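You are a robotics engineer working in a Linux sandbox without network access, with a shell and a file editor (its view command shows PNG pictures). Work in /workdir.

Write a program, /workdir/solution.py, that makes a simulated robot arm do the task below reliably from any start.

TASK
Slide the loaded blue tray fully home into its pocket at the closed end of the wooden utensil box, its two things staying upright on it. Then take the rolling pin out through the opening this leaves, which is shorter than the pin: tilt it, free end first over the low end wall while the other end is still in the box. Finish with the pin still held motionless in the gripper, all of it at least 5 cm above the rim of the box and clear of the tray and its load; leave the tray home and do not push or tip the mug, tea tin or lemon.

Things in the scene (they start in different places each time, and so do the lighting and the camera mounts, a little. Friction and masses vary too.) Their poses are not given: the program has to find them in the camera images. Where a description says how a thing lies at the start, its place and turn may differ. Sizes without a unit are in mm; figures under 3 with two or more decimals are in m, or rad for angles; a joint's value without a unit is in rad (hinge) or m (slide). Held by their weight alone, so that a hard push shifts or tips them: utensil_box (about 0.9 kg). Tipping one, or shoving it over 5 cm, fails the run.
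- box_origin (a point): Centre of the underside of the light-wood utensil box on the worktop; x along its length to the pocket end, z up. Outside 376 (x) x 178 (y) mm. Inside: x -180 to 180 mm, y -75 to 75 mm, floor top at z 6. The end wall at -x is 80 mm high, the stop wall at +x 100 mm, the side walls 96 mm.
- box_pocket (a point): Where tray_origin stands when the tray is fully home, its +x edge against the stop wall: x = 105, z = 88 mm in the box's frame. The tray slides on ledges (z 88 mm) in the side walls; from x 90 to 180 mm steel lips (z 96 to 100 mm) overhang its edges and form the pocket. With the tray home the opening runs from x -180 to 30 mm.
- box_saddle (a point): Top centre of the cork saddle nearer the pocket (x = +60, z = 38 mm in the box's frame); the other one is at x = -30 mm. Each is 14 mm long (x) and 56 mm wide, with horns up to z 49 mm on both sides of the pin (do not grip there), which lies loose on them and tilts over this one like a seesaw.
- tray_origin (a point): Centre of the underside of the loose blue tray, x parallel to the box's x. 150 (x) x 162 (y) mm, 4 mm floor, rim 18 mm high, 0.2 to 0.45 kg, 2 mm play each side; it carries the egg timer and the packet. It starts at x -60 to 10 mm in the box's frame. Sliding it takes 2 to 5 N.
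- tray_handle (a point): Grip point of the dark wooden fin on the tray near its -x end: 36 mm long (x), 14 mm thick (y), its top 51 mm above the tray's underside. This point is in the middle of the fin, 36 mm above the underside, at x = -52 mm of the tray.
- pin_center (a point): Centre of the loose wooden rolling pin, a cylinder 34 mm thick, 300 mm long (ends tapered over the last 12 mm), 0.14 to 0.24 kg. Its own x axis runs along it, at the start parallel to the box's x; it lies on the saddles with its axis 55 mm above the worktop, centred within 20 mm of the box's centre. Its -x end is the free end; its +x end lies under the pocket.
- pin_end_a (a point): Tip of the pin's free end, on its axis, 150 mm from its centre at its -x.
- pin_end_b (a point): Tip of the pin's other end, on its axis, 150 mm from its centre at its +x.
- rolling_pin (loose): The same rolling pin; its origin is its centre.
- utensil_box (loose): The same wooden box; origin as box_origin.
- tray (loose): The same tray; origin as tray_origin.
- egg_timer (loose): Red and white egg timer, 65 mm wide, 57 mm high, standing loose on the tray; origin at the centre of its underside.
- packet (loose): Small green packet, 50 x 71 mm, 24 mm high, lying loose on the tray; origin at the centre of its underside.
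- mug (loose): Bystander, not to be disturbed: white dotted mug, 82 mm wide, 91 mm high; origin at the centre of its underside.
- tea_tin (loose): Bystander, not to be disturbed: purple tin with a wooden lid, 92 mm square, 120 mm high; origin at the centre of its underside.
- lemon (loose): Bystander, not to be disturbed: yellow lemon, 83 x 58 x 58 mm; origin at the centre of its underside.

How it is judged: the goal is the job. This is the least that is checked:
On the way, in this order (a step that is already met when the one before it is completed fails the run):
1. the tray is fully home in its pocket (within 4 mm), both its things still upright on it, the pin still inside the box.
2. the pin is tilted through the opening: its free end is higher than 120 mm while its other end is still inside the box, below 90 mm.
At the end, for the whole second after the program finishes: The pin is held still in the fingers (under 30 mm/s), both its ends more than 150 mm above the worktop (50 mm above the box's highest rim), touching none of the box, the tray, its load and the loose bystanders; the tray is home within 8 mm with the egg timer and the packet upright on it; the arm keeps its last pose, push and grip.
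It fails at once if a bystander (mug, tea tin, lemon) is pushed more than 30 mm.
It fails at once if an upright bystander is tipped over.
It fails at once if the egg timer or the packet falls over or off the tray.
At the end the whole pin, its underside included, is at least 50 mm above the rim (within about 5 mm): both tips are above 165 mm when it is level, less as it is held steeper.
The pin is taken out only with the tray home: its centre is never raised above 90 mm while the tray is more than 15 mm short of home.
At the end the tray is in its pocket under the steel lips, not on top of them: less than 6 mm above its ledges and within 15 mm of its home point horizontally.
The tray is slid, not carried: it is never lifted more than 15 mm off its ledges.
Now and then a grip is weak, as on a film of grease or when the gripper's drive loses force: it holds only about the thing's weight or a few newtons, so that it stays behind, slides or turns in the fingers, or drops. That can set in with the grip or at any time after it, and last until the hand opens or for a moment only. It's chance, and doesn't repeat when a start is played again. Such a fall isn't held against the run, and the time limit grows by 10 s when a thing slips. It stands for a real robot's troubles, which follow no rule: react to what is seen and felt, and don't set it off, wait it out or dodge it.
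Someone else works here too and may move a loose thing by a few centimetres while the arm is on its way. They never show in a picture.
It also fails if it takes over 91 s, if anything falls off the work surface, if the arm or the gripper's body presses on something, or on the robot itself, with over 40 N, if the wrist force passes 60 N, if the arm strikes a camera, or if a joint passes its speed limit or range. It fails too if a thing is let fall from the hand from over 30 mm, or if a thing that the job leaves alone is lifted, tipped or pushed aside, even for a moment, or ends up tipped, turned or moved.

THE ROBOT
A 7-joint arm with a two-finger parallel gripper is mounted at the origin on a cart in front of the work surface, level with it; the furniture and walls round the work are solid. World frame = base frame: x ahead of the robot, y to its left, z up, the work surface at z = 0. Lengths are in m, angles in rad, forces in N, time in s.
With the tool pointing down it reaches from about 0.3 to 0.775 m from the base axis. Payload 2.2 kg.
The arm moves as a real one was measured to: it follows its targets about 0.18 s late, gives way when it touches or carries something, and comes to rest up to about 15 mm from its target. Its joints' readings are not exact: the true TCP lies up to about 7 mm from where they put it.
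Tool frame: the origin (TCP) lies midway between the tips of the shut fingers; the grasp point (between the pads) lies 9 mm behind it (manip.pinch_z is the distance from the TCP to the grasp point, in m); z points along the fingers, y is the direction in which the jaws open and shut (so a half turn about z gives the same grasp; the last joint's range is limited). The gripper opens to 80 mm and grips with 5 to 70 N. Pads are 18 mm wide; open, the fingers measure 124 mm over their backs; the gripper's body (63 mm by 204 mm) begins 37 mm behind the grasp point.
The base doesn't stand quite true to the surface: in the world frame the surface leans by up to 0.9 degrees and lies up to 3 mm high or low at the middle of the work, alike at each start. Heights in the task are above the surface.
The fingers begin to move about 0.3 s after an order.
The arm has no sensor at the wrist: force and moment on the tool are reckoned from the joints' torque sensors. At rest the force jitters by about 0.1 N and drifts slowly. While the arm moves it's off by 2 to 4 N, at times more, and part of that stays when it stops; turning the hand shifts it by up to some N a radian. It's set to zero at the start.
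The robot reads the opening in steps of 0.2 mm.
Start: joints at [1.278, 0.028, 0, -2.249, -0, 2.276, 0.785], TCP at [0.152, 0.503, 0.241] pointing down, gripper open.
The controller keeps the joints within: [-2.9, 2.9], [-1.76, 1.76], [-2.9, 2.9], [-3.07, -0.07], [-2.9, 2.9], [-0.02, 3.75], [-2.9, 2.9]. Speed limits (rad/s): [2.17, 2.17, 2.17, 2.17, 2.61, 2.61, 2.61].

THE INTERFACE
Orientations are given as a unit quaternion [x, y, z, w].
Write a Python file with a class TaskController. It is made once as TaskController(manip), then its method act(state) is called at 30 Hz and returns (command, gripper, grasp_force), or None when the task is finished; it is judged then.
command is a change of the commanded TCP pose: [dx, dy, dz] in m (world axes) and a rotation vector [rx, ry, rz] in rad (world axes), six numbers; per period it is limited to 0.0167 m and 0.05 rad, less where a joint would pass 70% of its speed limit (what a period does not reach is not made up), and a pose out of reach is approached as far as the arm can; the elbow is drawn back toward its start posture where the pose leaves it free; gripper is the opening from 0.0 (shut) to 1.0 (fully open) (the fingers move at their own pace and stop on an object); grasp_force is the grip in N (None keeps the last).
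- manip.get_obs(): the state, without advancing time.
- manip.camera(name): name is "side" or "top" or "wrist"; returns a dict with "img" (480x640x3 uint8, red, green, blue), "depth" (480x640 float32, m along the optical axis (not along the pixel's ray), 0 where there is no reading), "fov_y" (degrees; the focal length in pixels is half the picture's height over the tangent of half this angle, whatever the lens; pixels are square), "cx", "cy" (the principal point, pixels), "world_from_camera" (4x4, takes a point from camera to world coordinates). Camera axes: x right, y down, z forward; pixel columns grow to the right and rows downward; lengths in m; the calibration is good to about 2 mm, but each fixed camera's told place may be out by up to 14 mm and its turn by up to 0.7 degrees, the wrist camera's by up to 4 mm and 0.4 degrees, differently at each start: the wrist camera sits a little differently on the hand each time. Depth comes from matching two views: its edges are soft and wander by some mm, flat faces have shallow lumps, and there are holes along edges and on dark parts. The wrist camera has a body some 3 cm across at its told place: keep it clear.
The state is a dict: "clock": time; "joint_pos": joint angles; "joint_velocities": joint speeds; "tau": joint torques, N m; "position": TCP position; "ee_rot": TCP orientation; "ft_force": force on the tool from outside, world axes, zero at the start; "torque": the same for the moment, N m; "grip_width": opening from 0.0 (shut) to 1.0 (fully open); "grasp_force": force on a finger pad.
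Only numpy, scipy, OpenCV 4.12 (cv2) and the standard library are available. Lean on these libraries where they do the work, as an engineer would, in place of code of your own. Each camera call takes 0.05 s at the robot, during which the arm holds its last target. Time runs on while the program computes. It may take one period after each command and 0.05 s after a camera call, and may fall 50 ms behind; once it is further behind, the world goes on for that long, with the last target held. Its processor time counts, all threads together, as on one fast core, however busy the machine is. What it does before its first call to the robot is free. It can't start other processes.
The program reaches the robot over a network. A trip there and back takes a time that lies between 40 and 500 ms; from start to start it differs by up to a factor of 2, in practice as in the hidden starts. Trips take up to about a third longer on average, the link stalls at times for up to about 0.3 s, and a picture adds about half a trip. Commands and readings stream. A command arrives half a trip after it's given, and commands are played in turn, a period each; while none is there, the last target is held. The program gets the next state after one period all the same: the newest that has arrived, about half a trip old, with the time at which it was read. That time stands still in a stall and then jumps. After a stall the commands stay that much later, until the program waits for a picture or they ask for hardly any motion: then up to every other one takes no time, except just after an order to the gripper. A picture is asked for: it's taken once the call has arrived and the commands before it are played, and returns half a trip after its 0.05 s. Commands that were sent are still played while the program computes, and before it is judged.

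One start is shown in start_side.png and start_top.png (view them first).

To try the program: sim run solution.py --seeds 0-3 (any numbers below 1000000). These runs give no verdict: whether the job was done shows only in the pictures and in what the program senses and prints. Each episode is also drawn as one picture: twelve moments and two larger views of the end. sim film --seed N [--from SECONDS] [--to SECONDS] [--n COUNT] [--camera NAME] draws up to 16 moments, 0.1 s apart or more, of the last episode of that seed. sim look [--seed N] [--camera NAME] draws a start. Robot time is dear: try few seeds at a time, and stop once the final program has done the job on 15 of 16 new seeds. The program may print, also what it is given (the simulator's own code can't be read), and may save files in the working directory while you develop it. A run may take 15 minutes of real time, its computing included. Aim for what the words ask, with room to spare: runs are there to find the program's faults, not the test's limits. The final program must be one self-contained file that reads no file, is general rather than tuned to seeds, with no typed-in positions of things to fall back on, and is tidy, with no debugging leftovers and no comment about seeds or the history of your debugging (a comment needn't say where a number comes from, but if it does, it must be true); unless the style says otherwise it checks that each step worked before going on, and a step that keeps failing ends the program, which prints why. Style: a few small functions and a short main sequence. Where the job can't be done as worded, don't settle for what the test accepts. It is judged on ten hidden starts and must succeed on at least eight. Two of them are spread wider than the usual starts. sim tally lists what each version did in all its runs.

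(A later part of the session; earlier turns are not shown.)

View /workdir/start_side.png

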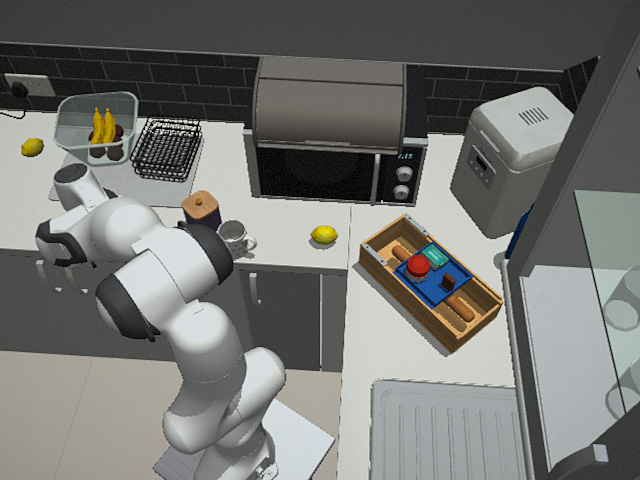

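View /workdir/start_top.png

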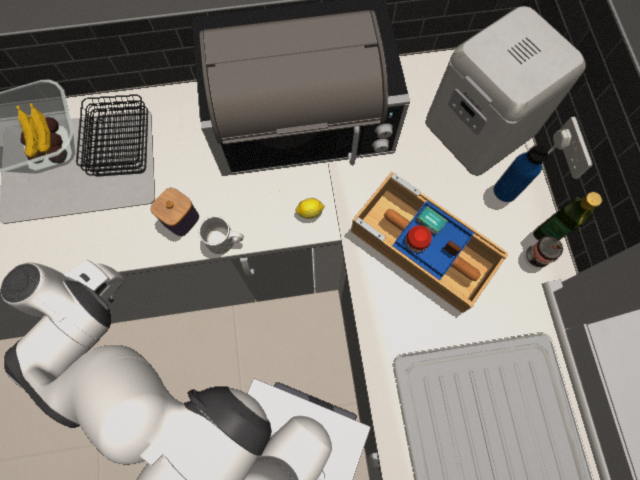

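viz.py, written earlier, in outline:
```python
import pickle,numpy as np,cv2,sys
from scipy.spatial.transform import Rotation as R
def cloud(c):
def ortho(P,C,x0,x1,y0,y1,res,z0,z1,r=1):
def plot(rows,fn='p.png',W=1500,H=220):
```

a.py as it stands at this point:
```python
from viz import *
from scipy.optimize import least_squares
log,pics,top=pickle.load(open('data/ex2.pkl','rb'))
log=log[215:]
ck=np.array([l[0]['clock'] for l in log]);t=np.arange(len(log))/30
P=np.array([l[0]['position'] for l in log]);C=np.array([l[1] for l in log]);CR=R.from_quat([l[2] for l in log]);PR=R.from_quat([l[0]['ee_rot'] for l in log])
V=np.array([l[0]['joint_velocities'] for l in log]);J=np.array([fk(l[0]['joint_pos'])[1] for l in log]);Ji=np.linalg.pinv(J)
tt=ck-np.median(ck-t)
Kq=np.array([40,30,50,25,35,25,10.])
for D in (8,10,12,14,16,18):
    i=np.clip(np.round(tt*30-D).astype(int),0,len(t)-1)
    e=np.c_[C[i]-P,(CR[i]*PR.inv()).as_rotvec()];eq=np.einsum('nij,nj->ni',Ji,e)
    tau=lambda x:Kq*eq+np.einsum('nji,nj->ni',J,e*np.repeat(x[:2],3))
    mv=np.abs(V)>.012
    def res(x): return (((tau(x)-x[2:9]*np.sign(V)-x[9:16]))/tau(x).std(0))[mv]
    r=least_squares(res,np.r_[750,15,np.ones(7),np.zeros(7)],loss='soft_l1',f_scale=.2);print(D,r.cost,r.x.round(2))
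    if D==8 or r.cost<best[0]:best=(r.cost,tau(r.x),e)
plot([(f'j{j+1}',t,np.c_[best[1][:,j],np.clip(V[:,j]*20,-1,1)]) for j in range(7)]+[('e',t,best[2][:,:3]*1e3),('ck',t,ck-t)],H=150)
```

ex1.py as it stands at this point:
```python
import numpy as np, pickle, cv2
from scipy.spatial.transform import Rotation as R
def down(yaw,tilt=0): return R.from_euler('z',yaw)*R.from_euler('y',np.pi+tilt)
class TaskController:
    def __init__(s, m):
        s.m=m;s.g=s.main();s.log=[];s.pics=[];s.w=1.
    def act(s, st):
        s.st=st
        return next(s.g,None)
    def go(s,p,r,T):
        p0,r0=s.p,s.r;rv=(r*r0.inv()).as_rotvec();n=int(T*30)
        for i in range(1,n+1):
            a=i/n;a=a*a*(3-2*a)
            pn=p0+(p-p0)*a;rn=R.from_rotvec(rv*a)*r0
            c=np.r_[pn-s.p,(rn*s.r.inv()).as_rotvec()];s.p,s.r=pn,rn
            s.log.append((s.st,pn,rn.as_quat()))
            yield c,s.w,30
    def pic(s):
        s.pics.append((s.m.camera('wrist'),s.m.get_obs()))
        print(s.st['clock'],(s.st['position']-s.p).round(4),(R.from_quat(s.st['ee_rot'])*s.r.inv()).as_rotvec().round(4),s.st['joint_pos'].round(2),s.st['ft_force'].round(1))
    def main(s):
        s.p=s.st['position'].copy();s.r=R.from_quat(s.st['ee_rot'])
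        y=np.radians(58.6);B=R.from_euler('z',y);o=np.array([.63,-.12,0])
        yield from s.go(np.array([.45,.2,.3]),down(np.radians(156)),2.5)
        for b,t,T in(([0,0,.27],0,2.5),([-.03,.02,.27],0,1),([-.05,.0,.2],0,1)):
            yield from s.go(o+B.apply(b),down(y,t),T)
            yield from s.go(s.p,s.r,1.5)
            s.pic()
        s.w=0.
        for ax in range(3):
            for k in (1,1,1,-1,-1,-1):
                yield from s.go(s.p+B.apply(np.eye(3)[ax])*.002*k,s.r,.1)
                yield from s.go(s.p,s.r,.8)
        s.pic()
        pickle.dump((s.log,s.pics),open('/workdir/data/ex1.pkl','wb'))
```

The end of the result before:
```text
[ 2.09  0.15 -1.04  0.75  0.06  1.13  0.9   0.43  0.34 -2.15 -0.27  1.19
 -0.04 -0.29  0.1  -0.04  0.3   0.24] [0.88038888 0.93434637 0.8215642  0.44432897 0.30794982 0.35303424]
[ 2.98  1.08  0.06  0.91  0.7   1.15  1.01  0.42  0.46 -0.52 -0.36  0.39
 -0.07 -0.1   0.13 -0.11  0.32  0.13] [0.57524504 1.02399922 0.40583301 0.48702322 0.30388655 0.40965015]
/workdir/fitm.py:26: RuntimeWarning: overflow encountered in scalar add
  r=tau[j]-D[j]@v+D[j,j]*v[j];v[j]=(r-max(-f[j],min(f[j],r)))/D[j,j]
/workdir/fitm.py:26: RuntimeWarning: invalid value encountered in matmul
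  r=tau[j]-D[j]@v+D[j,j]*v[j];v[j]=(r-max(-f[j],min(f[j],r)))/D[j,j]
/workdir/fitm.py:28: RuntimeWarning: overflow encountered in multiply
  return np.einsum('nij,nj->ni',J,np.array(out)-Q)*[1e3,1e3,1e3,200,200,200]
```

```bash
cd /workdir; cat > a.py <<'E'
from viz import *
rows=[]
for f,i in(('ex1',2),('ex1',3),('ex2',0)):
    c,st=pickle.load(open(f'data/{f}.pkl','rb'))[1][i]
    d=c['depth'];print(np.percentile(d[d>0],[0,.1,1]))
    k=(d>0)&(d<.16);r=R.from_quat(st['ee_rot']).inv();P=r.apply(cloud(c)[k]-st['position'])
    T=c['world_from_camera'];print(r.apply(T[:3,3]-st['position']),(r*R.from_matrix(T[:3,:3])).as_euler('xyz',degrees=True),c['fov_y'])
    rows.append(np.hstack([c['img'][...,::-1],cv2.applyColorMap(np.clip((d-.05)/.25*255,0,255).astype(np.uint8),cv2.COLORMAP_TURBO),ortho(P[:,[1,2,0]],c['img'][k],-.064,.06401,-.048,.04801,.0002,-.02,.02,1)[1]]))
cv2.imwrite('m.png',np.vstack(rows))
E
python3 a.py
cat > clr.py <<'E'
from viz import *
q0=np.array([1.278,.028,0,-2.249,0,2.276,.785])
def ik(p,r):
    q=np.array([-.25,.36,0,-1.89,0,2.24,2.5])
    for _ in range(60):
        T,J,F=fk(q);Ji=np.linalg.pinv(J)
        q=q+Ji@np.r_[p-T[:3,3],(r*R.from_matrix(T[:3,:3]).inv()).as_rotvec()]+.3*(np.eye(7)-Ji@J)@(np.eye(7)[2]*-q[2])
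    return q,F
a=np.radians(29)
for yaw,o in((50,(.6,-.16)),(50,(.65,-.1)),(58,(.63,-.12)),(70,(.6,-.17)),(85,(.58,-.16)),(93,(.58,-.18))):
  for name,b,t in(('survey',(-.092,.02,.285),20),('push',(-.17,0,.097),-8),('hover',(-.17,0,.16),-8),('hov0',(-.17,0,.16),0),('home',(.02,0,.097),-8),('pin',(-.055,0,.05),0),('end20',(-.183,0,.26),20),('end0',(-.195,0,.19),0)):
    B=R.from_euler('z',yaw,degrees=True);q,F=ik(np.r_[o,0]+B.apply(b),B*R.from_euler('y',180+t,degrees=True))
    pts=[(F[3][:3,3],.09),(F[6][:3,3]-.04*F[6][:3,2],.05)]+[((F[4]@[0,y,z,1])[:3],r) for y,z,r in((0,0,.06),(.07,0,.055),(.07,-.1,.04),(0,-.22,.065),(0,-.3,.065))]
    cl=[]
    for p,r in pts:
        u=p[0]*np.cos(a)+p[1]*np.sin(a);v=-p[0]*np.sin(a)+p[1]*np.cos(a)
        cl.append((np.linalg.norm(np.maximum([u-.275,v+.52,.45-p[2]],0))-r,np.linalg.norm(np.maximum([.68-u,.45-p[2]],0))-r))
    print(yaw,o,name,q.round(2),np.min(cl,0).round(3))
E
python3 clr.py
```

View /workdir/m.png

```text
[0.07907718 0.08203835 0.09428207]
[ 0.08446359 -0.02540222 -0.09220964] [-2.25025813e+01  1.47117335e-02  9.00289435e+01] 61.459195523321064
[0.07889364 0.08093603 0.08808525]
[ 0.08450657 -0.02548114 -0.09216271] [-2.25104583e+01  1.79736743e-02  8.99930063e+01] 61.459195523321064
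[0.07901111 0.08179058 0.09349225]
[ 0.08453912 -0.02536959 -0.0924935 ] [-2.23794790e+01  3.17699071e-02  8.99498513e+01] 61.459195523321064
50 (0.6, -0.16) survey [-0.29  0.18 -0.   -1.92 -0.34  1.94  2.91] [0.116 0.193]
50 (0.6, -0.16) push [-0.55  0.4  -0.   -2.16  0.26  2.57  2.29] [0.048 0.345]
50 (0.6, -0.16) hover [-0.56  0.28 -0.   -2.15  0.21  2.44  2.33] [-0.013  0.334]
50 (0.6, -0.16) hov0 [-0.53  0.28 -0.   -2.14  0.    2.42  2.52] [-0.006  0.327]
50 (0.6, -0.16) home [-0.25  0.53  0.   -1.96  0.22  2.53  2.62] [0.152 0.216]
50 (0.6, -0.16) pin [-0.34  0.57 -0.   -2.02  0.    2.59  2.71] [0.148 0.267]
50 (0.6, -0.16) end20 [-0.46  0.17 -0.   -2.01 -0.39  2.06  2.8 ] [0.051 0.271]
50 (0.6, -0.16) end0 [-0.58  0.22 -0.   -2.14  0.    2.36  2.48] [-0.031  0.341]
50 (0.65, -0.1) survey [-0.17  0.28 -0.   -1.77 -0.31  1.86  3.  ] [0.173 0.12 ]
50 (0.65, -0.1) push [-0.42  0.44  0.   -2.11  0.25  2.57  2.42] [0.068 0.291]
50 (0.65, -0.1) hover [-0.43  0.31 -0.   -2.1   0.21  2.44  2.47] [0.026 0.277]
50 (0.65, -0.1) hov0 [-0.4   0.33 -0.   -2.07  0.    2.4   2.65] [0.058 0.27 ]
50 (0.65, -0.1) home [-0.15  0.62  0.   -1.8   0.2   2.49  2.76] [0.207 0.15 ]
50 (0.65, -0.1) pin [-0.23  0.64 -0.   -1.89  0.    2.53  2.83] [0.178 0.204]
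50 (0.65, -0.1) end20 [-0.33  0.24 -0.   -1.9  -0.36  1.99  2.9 ] [0.094 0.198]
50 (0.65, -0.1) end0 [-0.44  0.26 -0.   -2.09  0.    2.34  2.61] [0.029 0.284]
58 (0.63, -0.12) survey [-0.22  0.24 -0.   -1.84 -0.35  1.94  2.85] [0.147 0.15 ]
58 (0.63, -0.12) push [-0.48  0.48  0.   -2.03  0.24  2.51  2.25] [0.054 0.3  ]
58 (0.63, -0.12) hover [-0.48  0.36 -0.   -2.03  0.2   2.38  2.28] [0.001 0.287]
58 (0.63, -0.12) hov0 [-0.46  0.36 -0.   -2.02  0.    2.38  2.46] [0.03  0.281]
58 (0.63, -0.12) home [-0.18  0.58  0.   -1.87  0.21  2.49  2.57] [0.197 0.173]
58 (0.63, -0.12) pin [-0.27  0.63 -0.   -1.92  0.    2.55  2.64] [0.167 0.224]
58 (0.63, -0.12) end20 [-0.38  0.25 -0.   -1.9  -0.39  2.05  2.74] [0.067 0.22 ]
58 (0.63, -0.12) end0 [-0.5   0.3  -0.   -2.01  0.    2.32  2.42] [-0.     0.293]
70 (0.6, -0.17) survey [-0.33  0.2  -0.   -1.91 -0.4   2.07  2.58] [0.095 0.203]
70 (0.6, -0.17) push [-0.57  0.57 -0.   -1.86  0.2   2.39  1.98] [0.047 0.319]
70 (0.6, -0.17) hover [-0.58  0.46 -0.   -1.85  0.18  2.27  2.01] [-0.015  0.306]
70 (0.6, -0.17) hov0 [-0.55  0.44 -0.   -1.88  0.    2.33  2.16] [-0.     0.301]
70 (0.6, -0.17) home [-0.27  0.53  0.   -1.93  0.22  2.47  2.26] [0.146 0.216]
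70 (0.6, -0.17) pin [-0.36  0.62 -0.   -1.93  0.    2.55  2.34] [0.141 0.263]
70 (0.6, -0.17) end20 [-0.48  0.3  -0.   -1.85 -0.42  2.16  2.46] [0.014 0.259]
70 (0.6, -0.17) end0 [-0.58  0.41 -0.   -1.84  0.    2.26  2.12] [-0.03   0.311]
85 (0.58, -0.16) survey [-0.34  0.16 -0.   -1.99 -0.42  2.2   2.34] [0.096 0.219]
85 (0.58, -0.16) push [-0.55  0.63  0.   -1.74  0.17  2.3   1.77] [0.054 0.299]
85 (0.58, -0.16) hover [-0.56  0.53  0.   -1.73  0.15  2.19  1.79] [0.002 0.284]
85 (0.58, -0.16) hov0 [-0.53  0.5  -0.   -1.79  0.    2.29  1.92] [0.017 0.283]
85 (0.58, -0.16) home [-0.26  0.48  0.   -2.01  0.22  2.46  2.01] [0.145 0.225]
85 (0.58, -0.16) pin [-0.36  0.6   0.   -1.96 -0.    2.56  2.09] [0.145 0.264]
85 (0.58, -0.16) end20 [-0.47  0.33 -0.   -1.83 -0.42  2.25  2.22] [0.013 0.253]
85 (0.58, -0.16) end0 [-0.56  0.49 -0.   -1.73  0.    2.21  1.88] [-0.017  0.288]
93 (0.58, -0.18) survey [-0.38  0.2  -0.   -1.95 -0.41  2.26  2.17] [0.075 0.229]
93 (0.58, -0.18) push [-0.56  0.73  0.   -1.56  0.14  2.21  1.65] [0.061 0.287]
93 (0.58, -0.18) hover [-0.56  0.63  0.   -1.55  0.13  2.1   1.67] [0.008 0.271]
93 (0.58, -0.18) hov0 [-0.54  0.59 -0.   -1.65  0.    2.23  1.77] [0.016 0.271]
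93 (0.58, -0.18) home [-0.3   0.5   0.   -1.98  0.2   2.42  1.85] [0.131 0.231]
93 (0.58, -0.18) pin [-0.38  0.64  0.   -1.9  -0.    2.54  1.92] [0.132 0.267]
93 (0.58, -0.18) end20 [-0.49  0.4  -0.   -1.73 -0.4   2.28  2.05] [-0.005  0.251]
93 (0.58, -0.18) end0 [-0.57  0.59 -0.   -1.56  0.    2.15  1.74] [-0.016  0.274]
```

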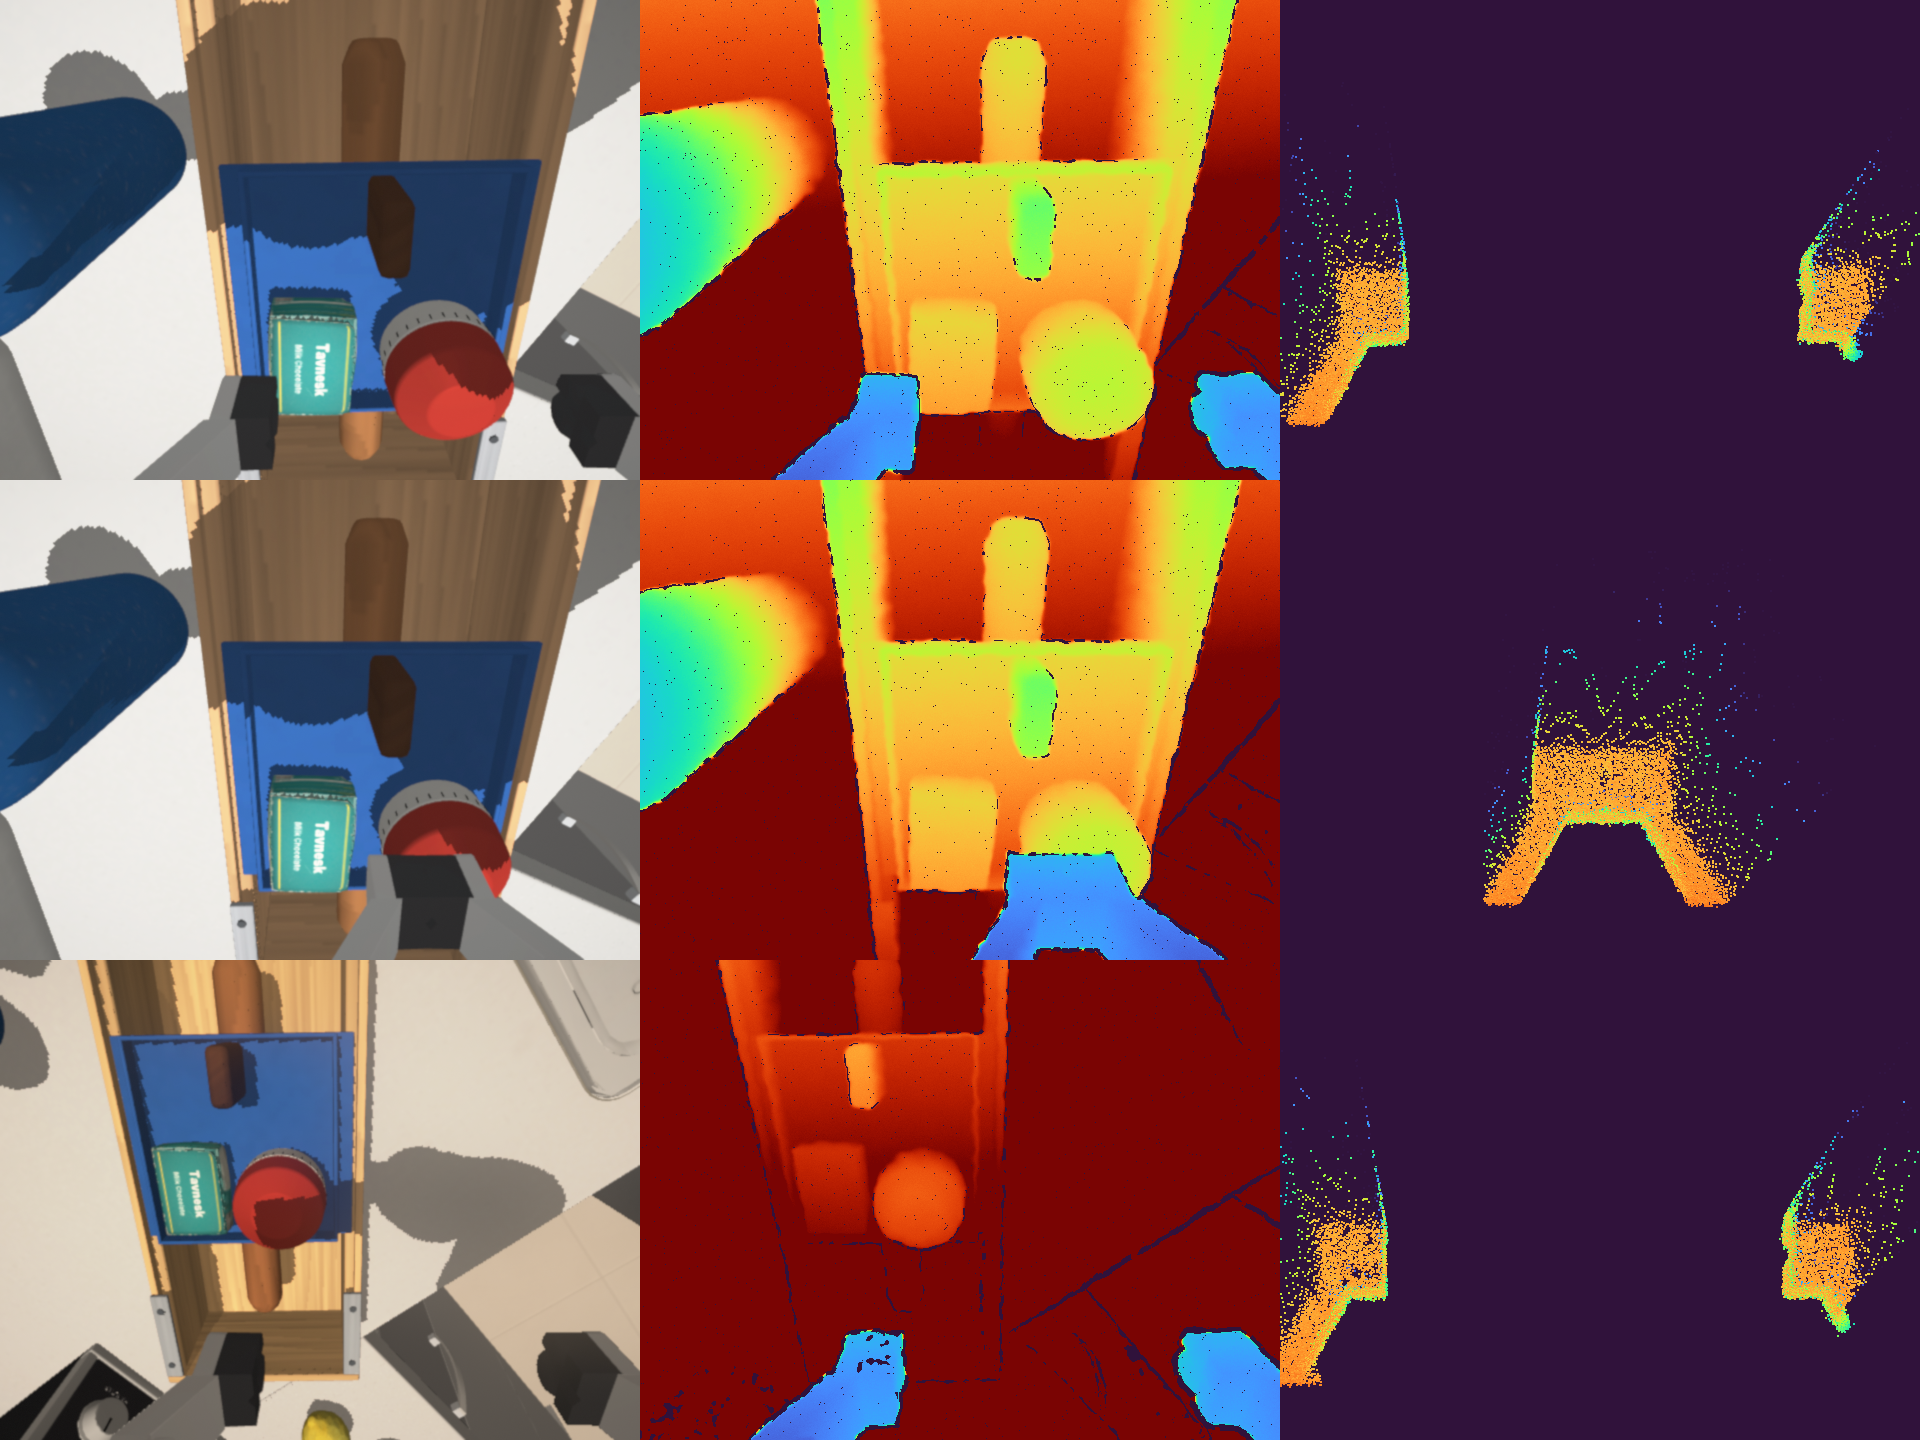

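```bash
cd /workdir; cat > solution.py <<'E'
"""Slide the tray home, then take the rolling pin out of the utensil box.

Poses are 4x4 matrices, lengths in m, angles in rad. Every step is a generator
that yields one robot command per control period.
"""
from collections import deque

import cv2
import numpy as np
from scipy.ndimage import map_coordinates
from scipy.optimize import least_squares
from scipy.spatial.transform import Rotation

PERIOD = 1 / 30
DEG = np.pi / 180

# Box, tray and pin, in the box's frame.
BOX_HALF_LENGTH, BOX_HALF_WIDTH, WALL = 0.188, 0.089, 0.008
INNER_HALF_WIDTH = 0.075
LOW_WALL_Z, SIDE_WALL_Z = 0.080, 0.096
TRAY_RIM_Z = 0.106
HOME_EDGE_X = 0.030                     # the tray's -x edge when it is home
SEESAW = np.array([0.067, 0, 0.038])    # the saddle edge the pin tilts over
PIN_RADIUS, PIN_LENGTH = 0.017, 0.300

# Gripper.
PAD_HALF = 0.0088
BODY_FROM_TCP = 0.046
MAX_OPENING, GRIP_FORCE = 0.080, 70.0

# Arm: link offset a, link length d and twist per joint, and a model of its give.
LINKS = [(0, 0.333, 0), (0, 0, -90), (0, 0.316, 90), (0.0825, 0, 90),
         (-0.0825, 0.384, -90), (0, 0, 90), (0.088, 0, 90)]
JOINT_STIFFNESS = np.diag([40.0, 30, 50, 25, 35, 25, 10])
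TOOL_STIFFNESS = np.diag([280.0, 280, 280, 9, 9, 9])
JOINT_FRICTION = np.array([0.35, 0.8, 0.35, 1.05, 0.85, 0.4, 0.35])


class StepFailed(Exception):
    """A step did not do what it should; the message says what was noticed."""


# ---------------------------------------------------------------- geometry

def pose(position=(0, 0, 0), tilt=0.0, yaw=0.0):
    """A frame turned by yaw, whose +x axis then dips by tilt."""
    frame = np.eye(4)
    frame[:3, :3] = Rotation.from_euler("ZY", [yaw, tilt]).as_matrix()
    frame[:3, 3] = position
    return frame


def hand(position, lean=0.0, yaw=0.0):
    """Tool pointing down, jaws along y, camera on the +x side, wrist leaning to +x."""
    return pose(position, lean, yaw) @ np.diag([1.0, -1, -1, 1])


def tilt_of(frame):
    return -np.arcsin(frame[2, 0])


def yaw_of(frame):
    return np.arctan2(frame[1, 0], frame[0, 0])


def relative(frame, other):
    return np.linalg.inv(frame) @ other


def into(frame, points):
    return (points - frame[:3, 3]) @ frame[:3, :3]


def out_of(frame, points):
    return points @ frame[:3, :3].T + frame[:3, 3]


def twist(start, end):
    """Shift and rotation vector that lead from one pose to another."""
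    turn = Rotation.from_matrix(end[:3, :3] @ start[:3, :3].T)
    return np.r_[end[:3, 3] - start[:3, 3], turn.as_rotvec()]


def moved(frame, change):
    result = frame.copy()
    result[:3, 3] += change[:3]
    result[:3, :3] = Rotation.from_rotvec(change[3:]).as_matrix() @ frame[:3, :3]
    return result


# -------------------------------------------------------------- perception

class View:
    """One picture as world points, with flags for their colours."""

    def __init__(self, shot, stride):
        self.camera = shot["world_from_camera"]
        self.image = shot["img"]
        height, width = shot["depth"].shape
        self.focal = height / 2 / np.tan(shot["fov_y"] * DEG / 2)
        self.centre = np.array([shot["cx"], shot["cy"]])
        rows, cols = np.mgrid[:height:stride, :width:stride]
        depth = shot["depth"][rows, cols]
        valid = depth > 0
        rays = (np.c_[cols[valid], rows[valid]] - self.centre) / self.focal
        self.points = out_of(self.camera, np.c_[rays, np.ones(len(rays))] * depth[valid, None])
        step = cv2.morphologyEx(depth, cv2.MORPH_GRADIENT, np.ones((3, 3), np.uint8))
        self.smooth = (step < 7 * stride * depth / self.focal)[valid]
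        hue, saturation, _ = cv2.cvtColor(self.image[rows, cols], cv2.COLOR_RGB2HSV)[valid].T
        self.wood = (hue > 5) & (hue < 33) & (saturation > 70)
        self.blue = (hue > 98) & (hue < 128) & (saturation > 80)
        self.red = ((hue < 5) | (hue > 172)) & (saturation > 130)

    def warmth_at(self, points):
        """How much redder than blue the picture is at world points (NaN outside it)."""
        local = into(self.camera, points)
        pixels = local[..., :2] / local[..., 2:] * self.focal + self.centre
        red, blue = (map_coordinates(self.image[..., channel], [pixels[..., 1], pixels[..., 0]],
                                     output=float, order=1, cval=np.nan) for channel in (0, 2))
        return (red - blue) / (red + blue + 10)


def find_worktop(view, near):
    """A frame that lies on the worktop at the given place."""
    points = view.points[~view.wood & view.smooth][::5] - [near[0], near[1], 0]
    points = points[(np.hypot(*points[:, :2].T) < 0.35) & (abs(points[:, 2]) < 0.04)]
    if len(points) < 200:
        raise StepFailed("the worktop is not in view")
    terms = np.c_[points[:, :2], np.ones(len(points))]
    plane = np.array([0, 0, np.median(points[:, 2])])
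    for band in (0.012, 0.006, 0.003, 0.002):
        flat = abs(terms @ plane - points[:, 2]) < band
        plane = np.linalg.lstsq(terms[flat], points[flat, 2], rcond=None)[0]
    return moved(np.eye(4), np.array([near[0], near[1], plane[2], plane[1], -plane[0], 0]))


def match_rim(view, guess, yaw_range):
    """The box's pose near a guess, by matching its outline to wood at rim height."""
    cell, reach = 0.003, 0.09
    base = find_worktop(view, guess[:2, 3]) @ pose(yaw=yaw_of(guess))
    points = into(base, view.points[view.wood])
    points = points[(points[:, 2] > LOW_WALL_Z - 0.015) & (points[:, 2] < SIDE_WALL_Z + 0.012)]
    half = np.array([BOX_HALF_LENGTH, BOX_HALF_WIDTH])
    outline = np.ones(np.round(2 * half / cell).astype(int), np.float32)
    outline[3:-3, 3:-3] = 0
    bins = [np.arange(-h - reach, h + reach, cell) for h in half]
    matches = []
    for yaw in np.arange(-yaw_range, yaw_range, 1.5 * DEG):
        seen = np.histogram2d(*into(pose(yaw=yaw), points)[:, :2].T, bins)[0] > 0
        scores = cv2.matchTemplate(seen.astype(np.float32), outline, cv2.TM_CCORR)
        _, score, _, (col, row) = cv2.minMaxLoc(scores)
        matches.append((score, yaw, row * cell - reach, col * cell - reach))
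    score, yaw, x, y = max(matches)
    if score < 0.15 * outline.sum():
        raise StepFailed("the box is not in view")
    return base @ pose(yaw=yaw) @ pose((x, y, 0))


def find_box_roughly(view):
    """The box in the overhead picture: around the blue tray that carries the red timer."""
    height = view.points[:, 2]
    timer = view.points[view.red & (height > 0.11) & (height < 0.18)]
    tray = view.points[view.blue & view.smooth & (height > 0.06) & (height < 0.125)]
    close = np.linalg.norm(timer[:, None] - tray[None], axis=2) < 0.13
    if not close.any():
        raise StepFailed("the tray is not in the overhead picture")
    centre = tray[close[close.sum(axis=1).argmax()]].mean(axis=0)
    box = match_rim(view, pose(centre), 90 * DEG)
    local = into(box, view.points) - into(box, centre)
    load = local[(abs(local[:, :2]) < 0.08).all(axis=1) & (abs(local[:, 2] - 0.04) < 0.025)]
    return box if load[:, 0].sum() > 0 else box @ pose(yaw=np.pi)


def wood_edge(view, box, start, end, outward):
    """Points near a line of the box's frame at which the wood colour ends."""
    line = np.linspace(start, end, 60)
    offsets = np.arange(-0.009, 0.009, 0.00025)[:, None] * outward
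    warmth = view.warmth_at(out_of(box, line[:, None] + offsets))
    drop = np.nan_to_num(warmth[:, :-6] - warmth[:, 6:])
    found = drop.max(axis=1) > 0.08
    if found.sum() < 8:
        raise StepFailed("an edge of the box is not in view")
    return (line + offsets[drop.argmax(axis=1) + 3])[found]


def find_box(view, guess):
    """The box in a wrist picture, from the outer edges of its side walls and low wall."""
    box = match_rim(view, guess, 18 * DEG)
    x, y = BOX_HALF_LENGTH, BOX_HALF_WIDTH
    left, right = (wood_edge(view, box, (-x, side * y, SIDE_WALL_Z), (0.08, side * y, SIDE_WALL_Z),
                             (0, side, 0)) for side in (1, -1))
    end = wood_edge(view, box, (-x, -0.07, LOW_WALL_Z), (-x, 0.07, LOW_WALL_Z), (-1, 0, 0))

    def misfit(p):
        frame = pose((p[0], p[1], 0), yaw=p[2])
        return np.r_[into(frame, left)[:, 1] - y, into(frame, right)[:, 1] + y,
                     into(frame, end)[:, 0] + x]

    p = least_squares(misfit, np.zeros(3), loss="soft_l1", f_scale=0.001).x
    return box @ pose((p[0], p[1], 0), yaw=p[2])


def find_tray_edge(view, box):
    """The x of the tray's -x edge in the box's frame, seen from above the tray."""
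    points = into(box, view.points[view.blue])
    eye = into(box, view.camera[:3, 3])
    rim = eye + (points - eye) * (TRAY_RIM_Z - eye[2]) / (points[:, 2:] - eye[2])
    strips = [rim[abs(rim[:, 1] - y) < 0.005, 0] for y in np.linspace(-0.055, 0.055, 12)]
    edges = [np.sort(strip)[2] for strip in strips if len(strip) > 20]
    if len(edges) < 6:
        raise StepFailed("the tray's edge is not in view")
    return np.median(edges)


def off_pin(pin, points):
    """Distance of points from the pin's round surface."""
    return np.hypot(*into(pin, points)[:, 1:].T) - PIN_RADIUS


def fit_pin(pin, points):
    """Shift and turn a pin across its axis until it fits the points."""
    def adjusted(p):
        return pin @ pose((0, p[0], p[1]), p[2], p[3])

    points = points[::1 + len(points) // 1000]
    return adjusted(least_squares(lambda p: off_pin(adjusted(p), points), np.zeros(4),
                                  loss="cauchy", f_scale=0.001, max_nfev=40).x)


def find_pin(view, box):
    """The lying pin in the box's frame: origin at its +x tip, x along its axis."""
    points = into(box, view.points[view.wood & view.smooth])
    x, y, z = points.T
    low_wall = (abs(x + BOX_HALF_LENGTH - WALL / 2) < WALL) & (z < LOW_WALL_Z + 0.005)
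    points = points[(abs(y) < INNER_HALF_WIDTH - 0.005) & (x < HOME_EDGE_X - 0.005)
                    & (z > 0.025) & ~low_wall]
    if len(points) < 300:
        raise StepFailed("the pin is not in view")
    sample = points[::1 + len(points) // 600]
    guesses = []
    for a, b in np.random.default_rng(0).choice(sample, (150, 2)):
        dx, dy, dz = (b - a) * np.sign(b[0] - a[0])
        ridge = pose(a, np.arctan2(-dz, np.hypot(dx, dy)), np.arctan2(dy, dx))
        guesses.append(ridge @ pose((0, 0, -PIN_RADIUS)))
    pin = max(guesses, key=lambda guess: (abs(off_pin(guess, sample)) < 0.004).sum())
    pin = fit_pin(pin, points[abs(off_pin(pin, points)) < 0.008])
    along = into(pin, points[abs(off_pin(pin, points) + 0.002) < 0.004])[:, 0]
    if len(along) < 300:
        raise StepFailed("nothing in the box has the pin's shape")
    free_end, far_end = np.percentile(along, [0.2, 99.8])
    far_end_hidden = (pin @ pose((far_end, 0, 0)))[0, 3] > HOME_EDGE_X - 0.015
    return pin @ pose((free_end + PIN_LENGTH if far_end_hidden else far_end, 0, 0))


def find_held_pin(view, tool, expected):
    """The pin in the tool's frame, which should be about where it is expected."""
    points = into(tool, view.points[view.wood & view.smooth])
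    points = points[(abs(off_pin(expected, points)) < 0.010) & (points[:, 0] > PAD_HALF)]
    if len(points) < 1500:
        raise StepFailed("the pin is not between the fingers")
    pin = fit_pin(expected, points)
    if np.median(abs(off_pin(pin, points))) > 0.002:
        raise StepFailed("the pin is not between the fingers")
    return pin


def find_camera_error(view, tool):
    """How far from their true place the wrist camera shows the shut pads (tool axes)."""
    points = into(tool, view.points)
    points = points[(abs(points - [PAD_HALF, 0, -PAD_HALF]) < [0.015, 0.025, 0.016]).all(axis=1)]
    x, y, z = points.T
    middle = abs(z + PAD_HALF) < 0.003
    if middle.sum() < 100:
        raise StepFailed("the fingertips are not in view")
    face_x = np.median(x[middle & (abs(y) < 0.008)])
    centre_y = np.percentile(y[middle & (abs(x - face_x) < 0.0015)], [3, 97]).mean()
    back = (abs(y - centre_y) < 0.005) & (z < -PAD_HALF) & (abs(x - face_x + 0.005) < 0.002)
    if back.sum() < 10:
        raise StepFailed("the fingertips are not in view")
    return np.array([face_x - PAD_HALF, centre_y, np.median(z[back]) + 2 * PAD_HALF])


# ------------------------------------------------------------------ motion

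def jacobian(joints, tcp):
    origin, axes, origins, spins = np.zeros(3), np.eye(3), [], []
    turns = Rotation.from_euler("XZ", [(link[2] * DEG, q) for link, q in zip(LINKS, joints)])
    for (a, d, _), turn in zip(LINKS, turns.as_matrix()):
        origin = origin + a * axes[:, 0] + d * axes @ turn[:, 2]
        axes = axes @ turn
        origins.append(origin)
        spins.append(axes[:, 2])
    return np.c_[np.cross(spins, tcp - np.array(origins)), spins].T


class Arm:
    """Leads the tool along wanted poses, making up for the joints' friction and give."""

    def __init__(self, manip):
        self.manip = manip
        self.state = manip.get_obs()
        self.wanted = self.commanded = self.tool
        self.recent = deque([self.wanted] * 28, maxlen=28)
        self.trim = np.zeros(6)
        self.slide = np.zeros(7)
        self.usual_force = np.zeros(3)
        self.camera_error = np.zeros(3)
        self.opening = 1.0
        self.holding = False

    @property
    def tool(self):
        frame = np.eye(4)
        frame[:3, :3] = Rotation.from_quat(self.state["ee_rot"]).as_matrix()
        frame[:3, 3] = self.state["position"]
        return frame

    def look(self):
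        shot = dict(self.manip.camera("wrist"))
        self.state = self.manip.get_obs()
        correction = pose(-self.tool[:3, :3] @ self.camera_error)
        shot["world_from_camera"] = correction @ shot["world_from_camera"]
        return View(shot, stride=2)

    def path_error(self):
        """Offset from the path wanted a moment ago; the readings are late by a varying time."""
        past = np.array(self.recent)[:-8]
        nearest = np.linalg.norm(past[:, :3, 3] - self.state["position"], axis=1).argmin()
        return twist(self.tool, past[nearest])

    def step(self, wanted):
        """The command for one period."""
        jac = jacobian(self.state["joint_pos"], self.state["position"])
        change = twist(self.wanted, wanted)
        joint_steps = np.linalg.pinv(jac) @ change
        self.slide = np.clip(self.slide + np.clip(joint_steps / 0.002, -0.3, 0.3), -1, 1)
        self.wanted = wanted
        self.recent.append(wanted)
        if np.linalg.norm(wanted[:3, 3] - self.recent[0][:3, 3]) < 0.07:
            limit = np.repeat([0.012, 0.05], 3)
            self.trim = np.clip(self.trim + 0.9 * PERIOD * self.path_error(), -limit, limit)
        stiffness = JOINT_STIFFNESS + jac.T @ TOOL_STIFFNESS @ jac
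        lead = jac @ np.linalg.solve(stiffness, JOINT_FRICTION * self.slide)
        target = moved(wanted, lead + self.trim)
        command, self.commanded = twist(self.commanded, target), target
        self.usual_force += (self.state["ft_force"] - self.usual_force) * PERIOD / 1.5
        return command, self.opening, GRIP_FORCE

    def check(self, max_force):
        force = np.linalg.norm(self.state["ft_force"] - self.usual_force)
        if force > max_force:
            self.wanted = self.tool
            raise StepFailed(f"the hand ran into something ({force:.0f} N)")
        if self.holding and self.state["grip_width"] * MAX_OPENING < 1.6 * PIN_RADIUS:
            self.holding = False
            raise StepFailed("the pin slipped out of the fingers")

    def move(self, *waypoints, speed=0.12, max_force=15.0):
        """Pass through the waypoints, starting and stopping gently."""
        poses = [self.wanted, *waypoints]
        legs = [twist(a, b) for a, b in zip(poses, waypoints)]
        lengths = [np.linalg.norm(leg * np.repeat([1, 0.15], 3)) + 1e-6 for leg in legs]
        marks = np.r_[0, np.cumsum(lengths)]
        for t in np.linspace(0, 1, int((marks[-1] / speed + 0.3) / PERIOD))[1:]:
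            place = np.interp(marks[-1] * t * t * (3 - 2 * t), marks, np.arange(len(marks)))
            leg = min(int(place), len(legs) - 1)
            yield self.step(moved(poses[leg], legs[leg] * (place - leg)))
            self.check(max_force)

    def wait(self, seconds):
        for _ in range(round(seconds / PERIOD)):
            yield self.step(self.wanted)

    def settle(self, tolerance):
        """Hold until the tool is at the wanted place, for two seconds at most."""
        yield from self.wait(0.5)
        for _ in range(15):
            if np.linalg.norm(twist(self.tool, self.wanted)[:3]) < tolerance:
                return
            yield from self.wait(0.1)


# ------------------------------------------------------------------- steps

LOOKOUT = hand((-0.04, -0.005, 0.22))


class Job:
    def __init__(self, arm):
        self.arm = arm
        self.box = None

    def reach_box(self):
        """Swing round the base to the box and calibrate the wrist camera on the shut pads."""
        arm = self.arm
        self.box = find_box_roughly(View(arm.manip.camera("top"), stride=1))
        arm.opening = 0.0
        goal = self.box @ LOOKOUT
        halfway = pose((0, 0, 0.04)) @ moved(arm.wanted, twist(arm.wanted, goal) / 2)
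        yield from arm.move(halfway, goal, speed=0.26, max_force=25.0)
        yield from arm.wait(0.3)
        arm.camera_error += find_camera_error(arm.look(), arm.tool)

    def look_at_box(self):
        yield from self.arm.wait(0.4)
        view = self.arm.look()
        self.box = find_box(view, self.box)
        return view

    def go(self, *waypoints, **options):
        """Move through waypoints given in the box's frame."""
        yield from self.arm.move(*(self.box @ waypoint for waypoint in waypoints), **options)

    def push_tray(self, edge):
        """Push the tray's rim with the shut fingertips until it meets the stop wall."""
        arm = self.arm

        def pushing(x):
            return hand((x - PAD_HALF, 0, TRAY_RIM_Z - 0.008), -4 * DEG)

        arm.opening = 0.0
        above = hand((edge - 0.028, 0, 0.16), 12 * DEG)
        aimed_at = out_of(self.box, np.array([edge, 0, 0]))
        yield from self.go(above)
        view = yield from self.look_at_box()
        edge = find_tray_edge(view, self.box)
        if np.linalg.norm(into(self.box, aimed_at) - [edge, 0, 0]) > 0.008:
            raise StepFailed("the tray was moved")
        yield from self.go(hand((edge - 0.028, 0, 0.125), 5 * DEG), pushing(edge - 0.016), speed=0.08)
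        yield from arm.settle(0.003)
        yield from self.go(pushing(HOME_EDGE_X - 0.004), speed=0.045)
        reached = deque(maxlen=20)
        for x in np.arange(HOME_EDGE_X - 0.004, HOME_EDGE_X + 0.012, 0.004 * PERIOD):
            yield arm.step(self.box @ pushing(x))
            reached.append(into(self.box, arm.state["position"])[0] + PAD_HALF - HOME_EDGE_X)
            stopped = len(reached) == reached.maxlen and np.ptp(reached) < 0.0005
            if reached[-1] > (-0.003 if stopped else 0.002):
                break
        yield from self.go(pushing(HOME_EDGE_X - 0.025), hand((-0.01, 0, 0.16)), LOOKOUT, max_force=25.0)

    def grip_pin(self, pin):
        """Grip the lying pin as near its centre as the tray allows; gives it in the tool's frame."""
        arm = self.arm
        axis = pin[:3, 0]
        centre = pin[:3, 3] - axis * PIN_LENGTH / 2
        x = min(-0.078, centre[0] - 0.085) if is_below_low_wall(pin) else min(-0.09, centre[0])
        spot = centre + axis * (x - centre[0]) / axis[0]
        tcp = np.r_[spot[:2], max(spot[2] - PAD_HALF, SIDE_WALL_Z - BODY_FROM_TCP + 0.001)]
        if tcp[2] > spot[2] or abs(spot[1]) > 0.035:
            raise StepFailed("the pin lies where the fingers cannot get round it")
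        grip = hand(tcp, yaw=yaw_of(pin))
        arm.opening = 0.8
        yield from self.go(pose((0, 0, 0.09)) @ grip, pose((0, 0, 0.03)) @ grip)
        yield from self.go(grip, speed=0.025, max_force=10.0)
        yield from arm.settle(0.001)
        arm.opening = 0.0
        yield from arm.wait(1.2)
        held = find_held_pin(arm.look(), arm.tool, relative(arm.tool, self.box @ pin))
        arm.holding = True
        return held

    def carry(self, held, path, speed):
        """Move the pin through poses, then check that it still sits in the fingers as it did."""
        arm = self.arm
        yield from self.go(*(pin @ np.linalg.inv(held) for pin in path), speed=speed)
        now = find_held_pin(arm.look(), arm.tool, held)
        slip = np.linalg.norm(now[:3, 3] - held[:3, 3])
        if slip > 0.015:
            raise StepFailed(f"the pin turned in the fingers ({1000 * slip:.0f} mm at its tip)")

    def take_pin_out(self, pin):
        held = yield from self.grip_pin(pin)
        pin = relative(self.box, self.arm.tool @ held)
        if is_below_low_wall(pin):
            reach = min(pin[0, 3], 0.132) - SEESAW[0]
            pin = pose(SEESAW, 12 * DEG) @ pose((reach, 0, PIN_RADIUS + 0.003))
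            yield from self.carry(held, [pin], 0.03)
        drawn = pin @ pose((-pin[0, 3] / pin[0, 0], 0, 0))
        yield from self.carry(held, [drawn, pose((0, 0, 0.072), 20 * DEG)], 0.04)
        yield from self.carry(held, [pose((0, 0, 0.125), 28 * DEG)], 0.06)
        yield from self.carry(held, [pose((0.01, 0, 0.195), 32 * DEG)], 0.06)

    def run(self):
        yield from self.reach_box()
        for _ in range(4):
            view = yield from self.look_at_box()
            edge = find_tray_edge(view, self.box)
            if edge < HOME_EDGE_X - 0.0025:
                yield from self.push_tray(edge)
            else:
                yield from self.take_pin_out(find_pin(view, self.box))
                return


class TaskController:
    def __init__(self, manip):
        self.arm = Arm(manip)
        self.commands = Job(self.arm).run()

    def act(self, state):
        self.arm.state = state
        try:
            return next(self.commands, None)
        except StepFailed as failure:
            print(f"Giving up: {failure}")
            return None
E
cat > hook.py <<'E'

# ---- development instrumentation
import pickle as _pk, os as _os, traceback as _tb
_L={'log':[],'pics':[],'ev':[]};_A=[]
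def _fmt(r):
    r=np.asarray(r)
    if r.shape==(4,4): return f"{(r[:3,3]*1e3).round(1)} tilt {tilt_of(r)/DEG:.2f} yaw {yaw_of(r)/DEG:.2f} roll {np.arcsin(r[2,1])/DEG:.2f}"
    return str((r*1e3).round(1))
def _wrap(n):
    f=globals()[n]
    def g(*a,**k):
        r=f(*a,**k);t=_A[0].state['clock'];print(f"{t:5.1f} {n} {_fmt(r)}");_L['ev'].append((t,n,r));return r
    globals()[n]=g
for _n in('find_box_roughly','find_box','find_tray_edge','find_pin','find_held_pin','find_camera_error'):_wrap(_n)
class _M:
    def __init__(s,m):s.m=m;s.get_obs=m.get_obs;s.pinch_z=m.pinch_z
    def camera(s,n):
        c=s.m.camera(n);_L['pics'].append((n,dict(c),s.m.get_obs()));return c
_TC=TaskController
class TaskController(_TC):
    def __init__(s,m):
        s.mm=_M(m);super().__init__(s.mm);_A.append(s.arm)
    def act(s,st):
        try:r=super().act(st)
        except Exception:print(_tb.format_exc());r=None
        _L['log'].append((st,s.arm.wanted,s.arm.commanded,s.arm.trim,s.arm.path_error()))
        if r is None:
            for n in('wrist','top','side'):s.mm.camera(n)
            fn='/workdir/data/r%d.pkl'%(int(_L['pics'][0][1]['img'].sum())%100000);print('END %.1f w %.1f'%(st['clock'],st['grip_width']*80),fn)
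            _pk.dump(_L,open(fn,'wb'))
        return r
E
cat > an.py <<'E'
from viz import *
import solution as S
L=pickle.load(open(sys.argv[1],'rb'));t0,t1=(float(sys.argv[2]),float(sys.argv[3])) if len(sys.argv)>2 else (5,999)
log=[l for l in L['log'] if t0<l[0]['clock']<t1];B=[e[2] for e in L['ev'] if e[1].startswith('find_box')][-1];Rb=B[:3,:3]
t=np.array([l[0]['clock'] for l in log]);P=S.into(B,np.array([l[0]['position'] for l in log]))*1e3;W=S.into(B,np.array([l[1][:3,3] for l in log]))*1e3
E=np.array([l[4] for l in log]);TR=np.array([l[3] for l in log]);F=np.array([l[0]['ft_force'] for l in log])@Rb;M=np.array([l[0]['torque'] for l in log])@Rb
plot([('pos',t,np.c_[P,W]),('err (want-is)',t,np.clip(E[:,:3]@Rb*1e3,-10,10)),('rot err',t,np.degrees(E[:,3:]@Rb)),('trim',t,TR[:,:3]@Rb*1e3),('F',t,F-F[0]),('M',t,M-M[0]),('grip',t,[(l[0]['grip_width']*80,l[0]['grasp_force']) for l in log])],H=180)
I=[]
for n,c,st in L['pics']:
    im=cv2.resize(c['img'][...,::-1],(480,360));cv2.putText(im,'%.1f'%st['clock'],(5,20),0,.7,(0,255,255),2);I.append(im)
I+=[I[0]*0]*(-len(I)%4)
cv2.imwrite('m.png',np.vstack([np.hstack(I[i:i+4]) for i in range(0,len(I),4)]))
E
cat > a.py <<'E'
from viz import *
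import solution as S,time
for c in (pickle.load(open('data/start_77305.pkl','rb'))['top'],pickle.load(open('data/ex2.pkl','rb'))[2]):
    t=time.time();b=S.find_box_roughly(S.View(c,1));print(b[:3,3],S.yaw_of(b)/S.DEG,time.time()-t)
c,st=pickle.load(open('data/ex1.pkl','rb'))[1][3]
T,J,_=fk(st['joint_pos']);print(S.find_camera_error(S.View(c,2),T),abs(J-S.jacobian(st['joint_pos'],st['position'])).max())
E
python3 a.py
```

```text
[ 0.62066557 -0.12056312 -0.00174955] 56.99924547905261 0.2552177906036377
[ 0.63466755 -0.14057289 -0.00881576] 82.49715311957128 0.19773006439208984
[-0.00111955  0.0003963  -0.00182375] 3.903127820947816e-16
```

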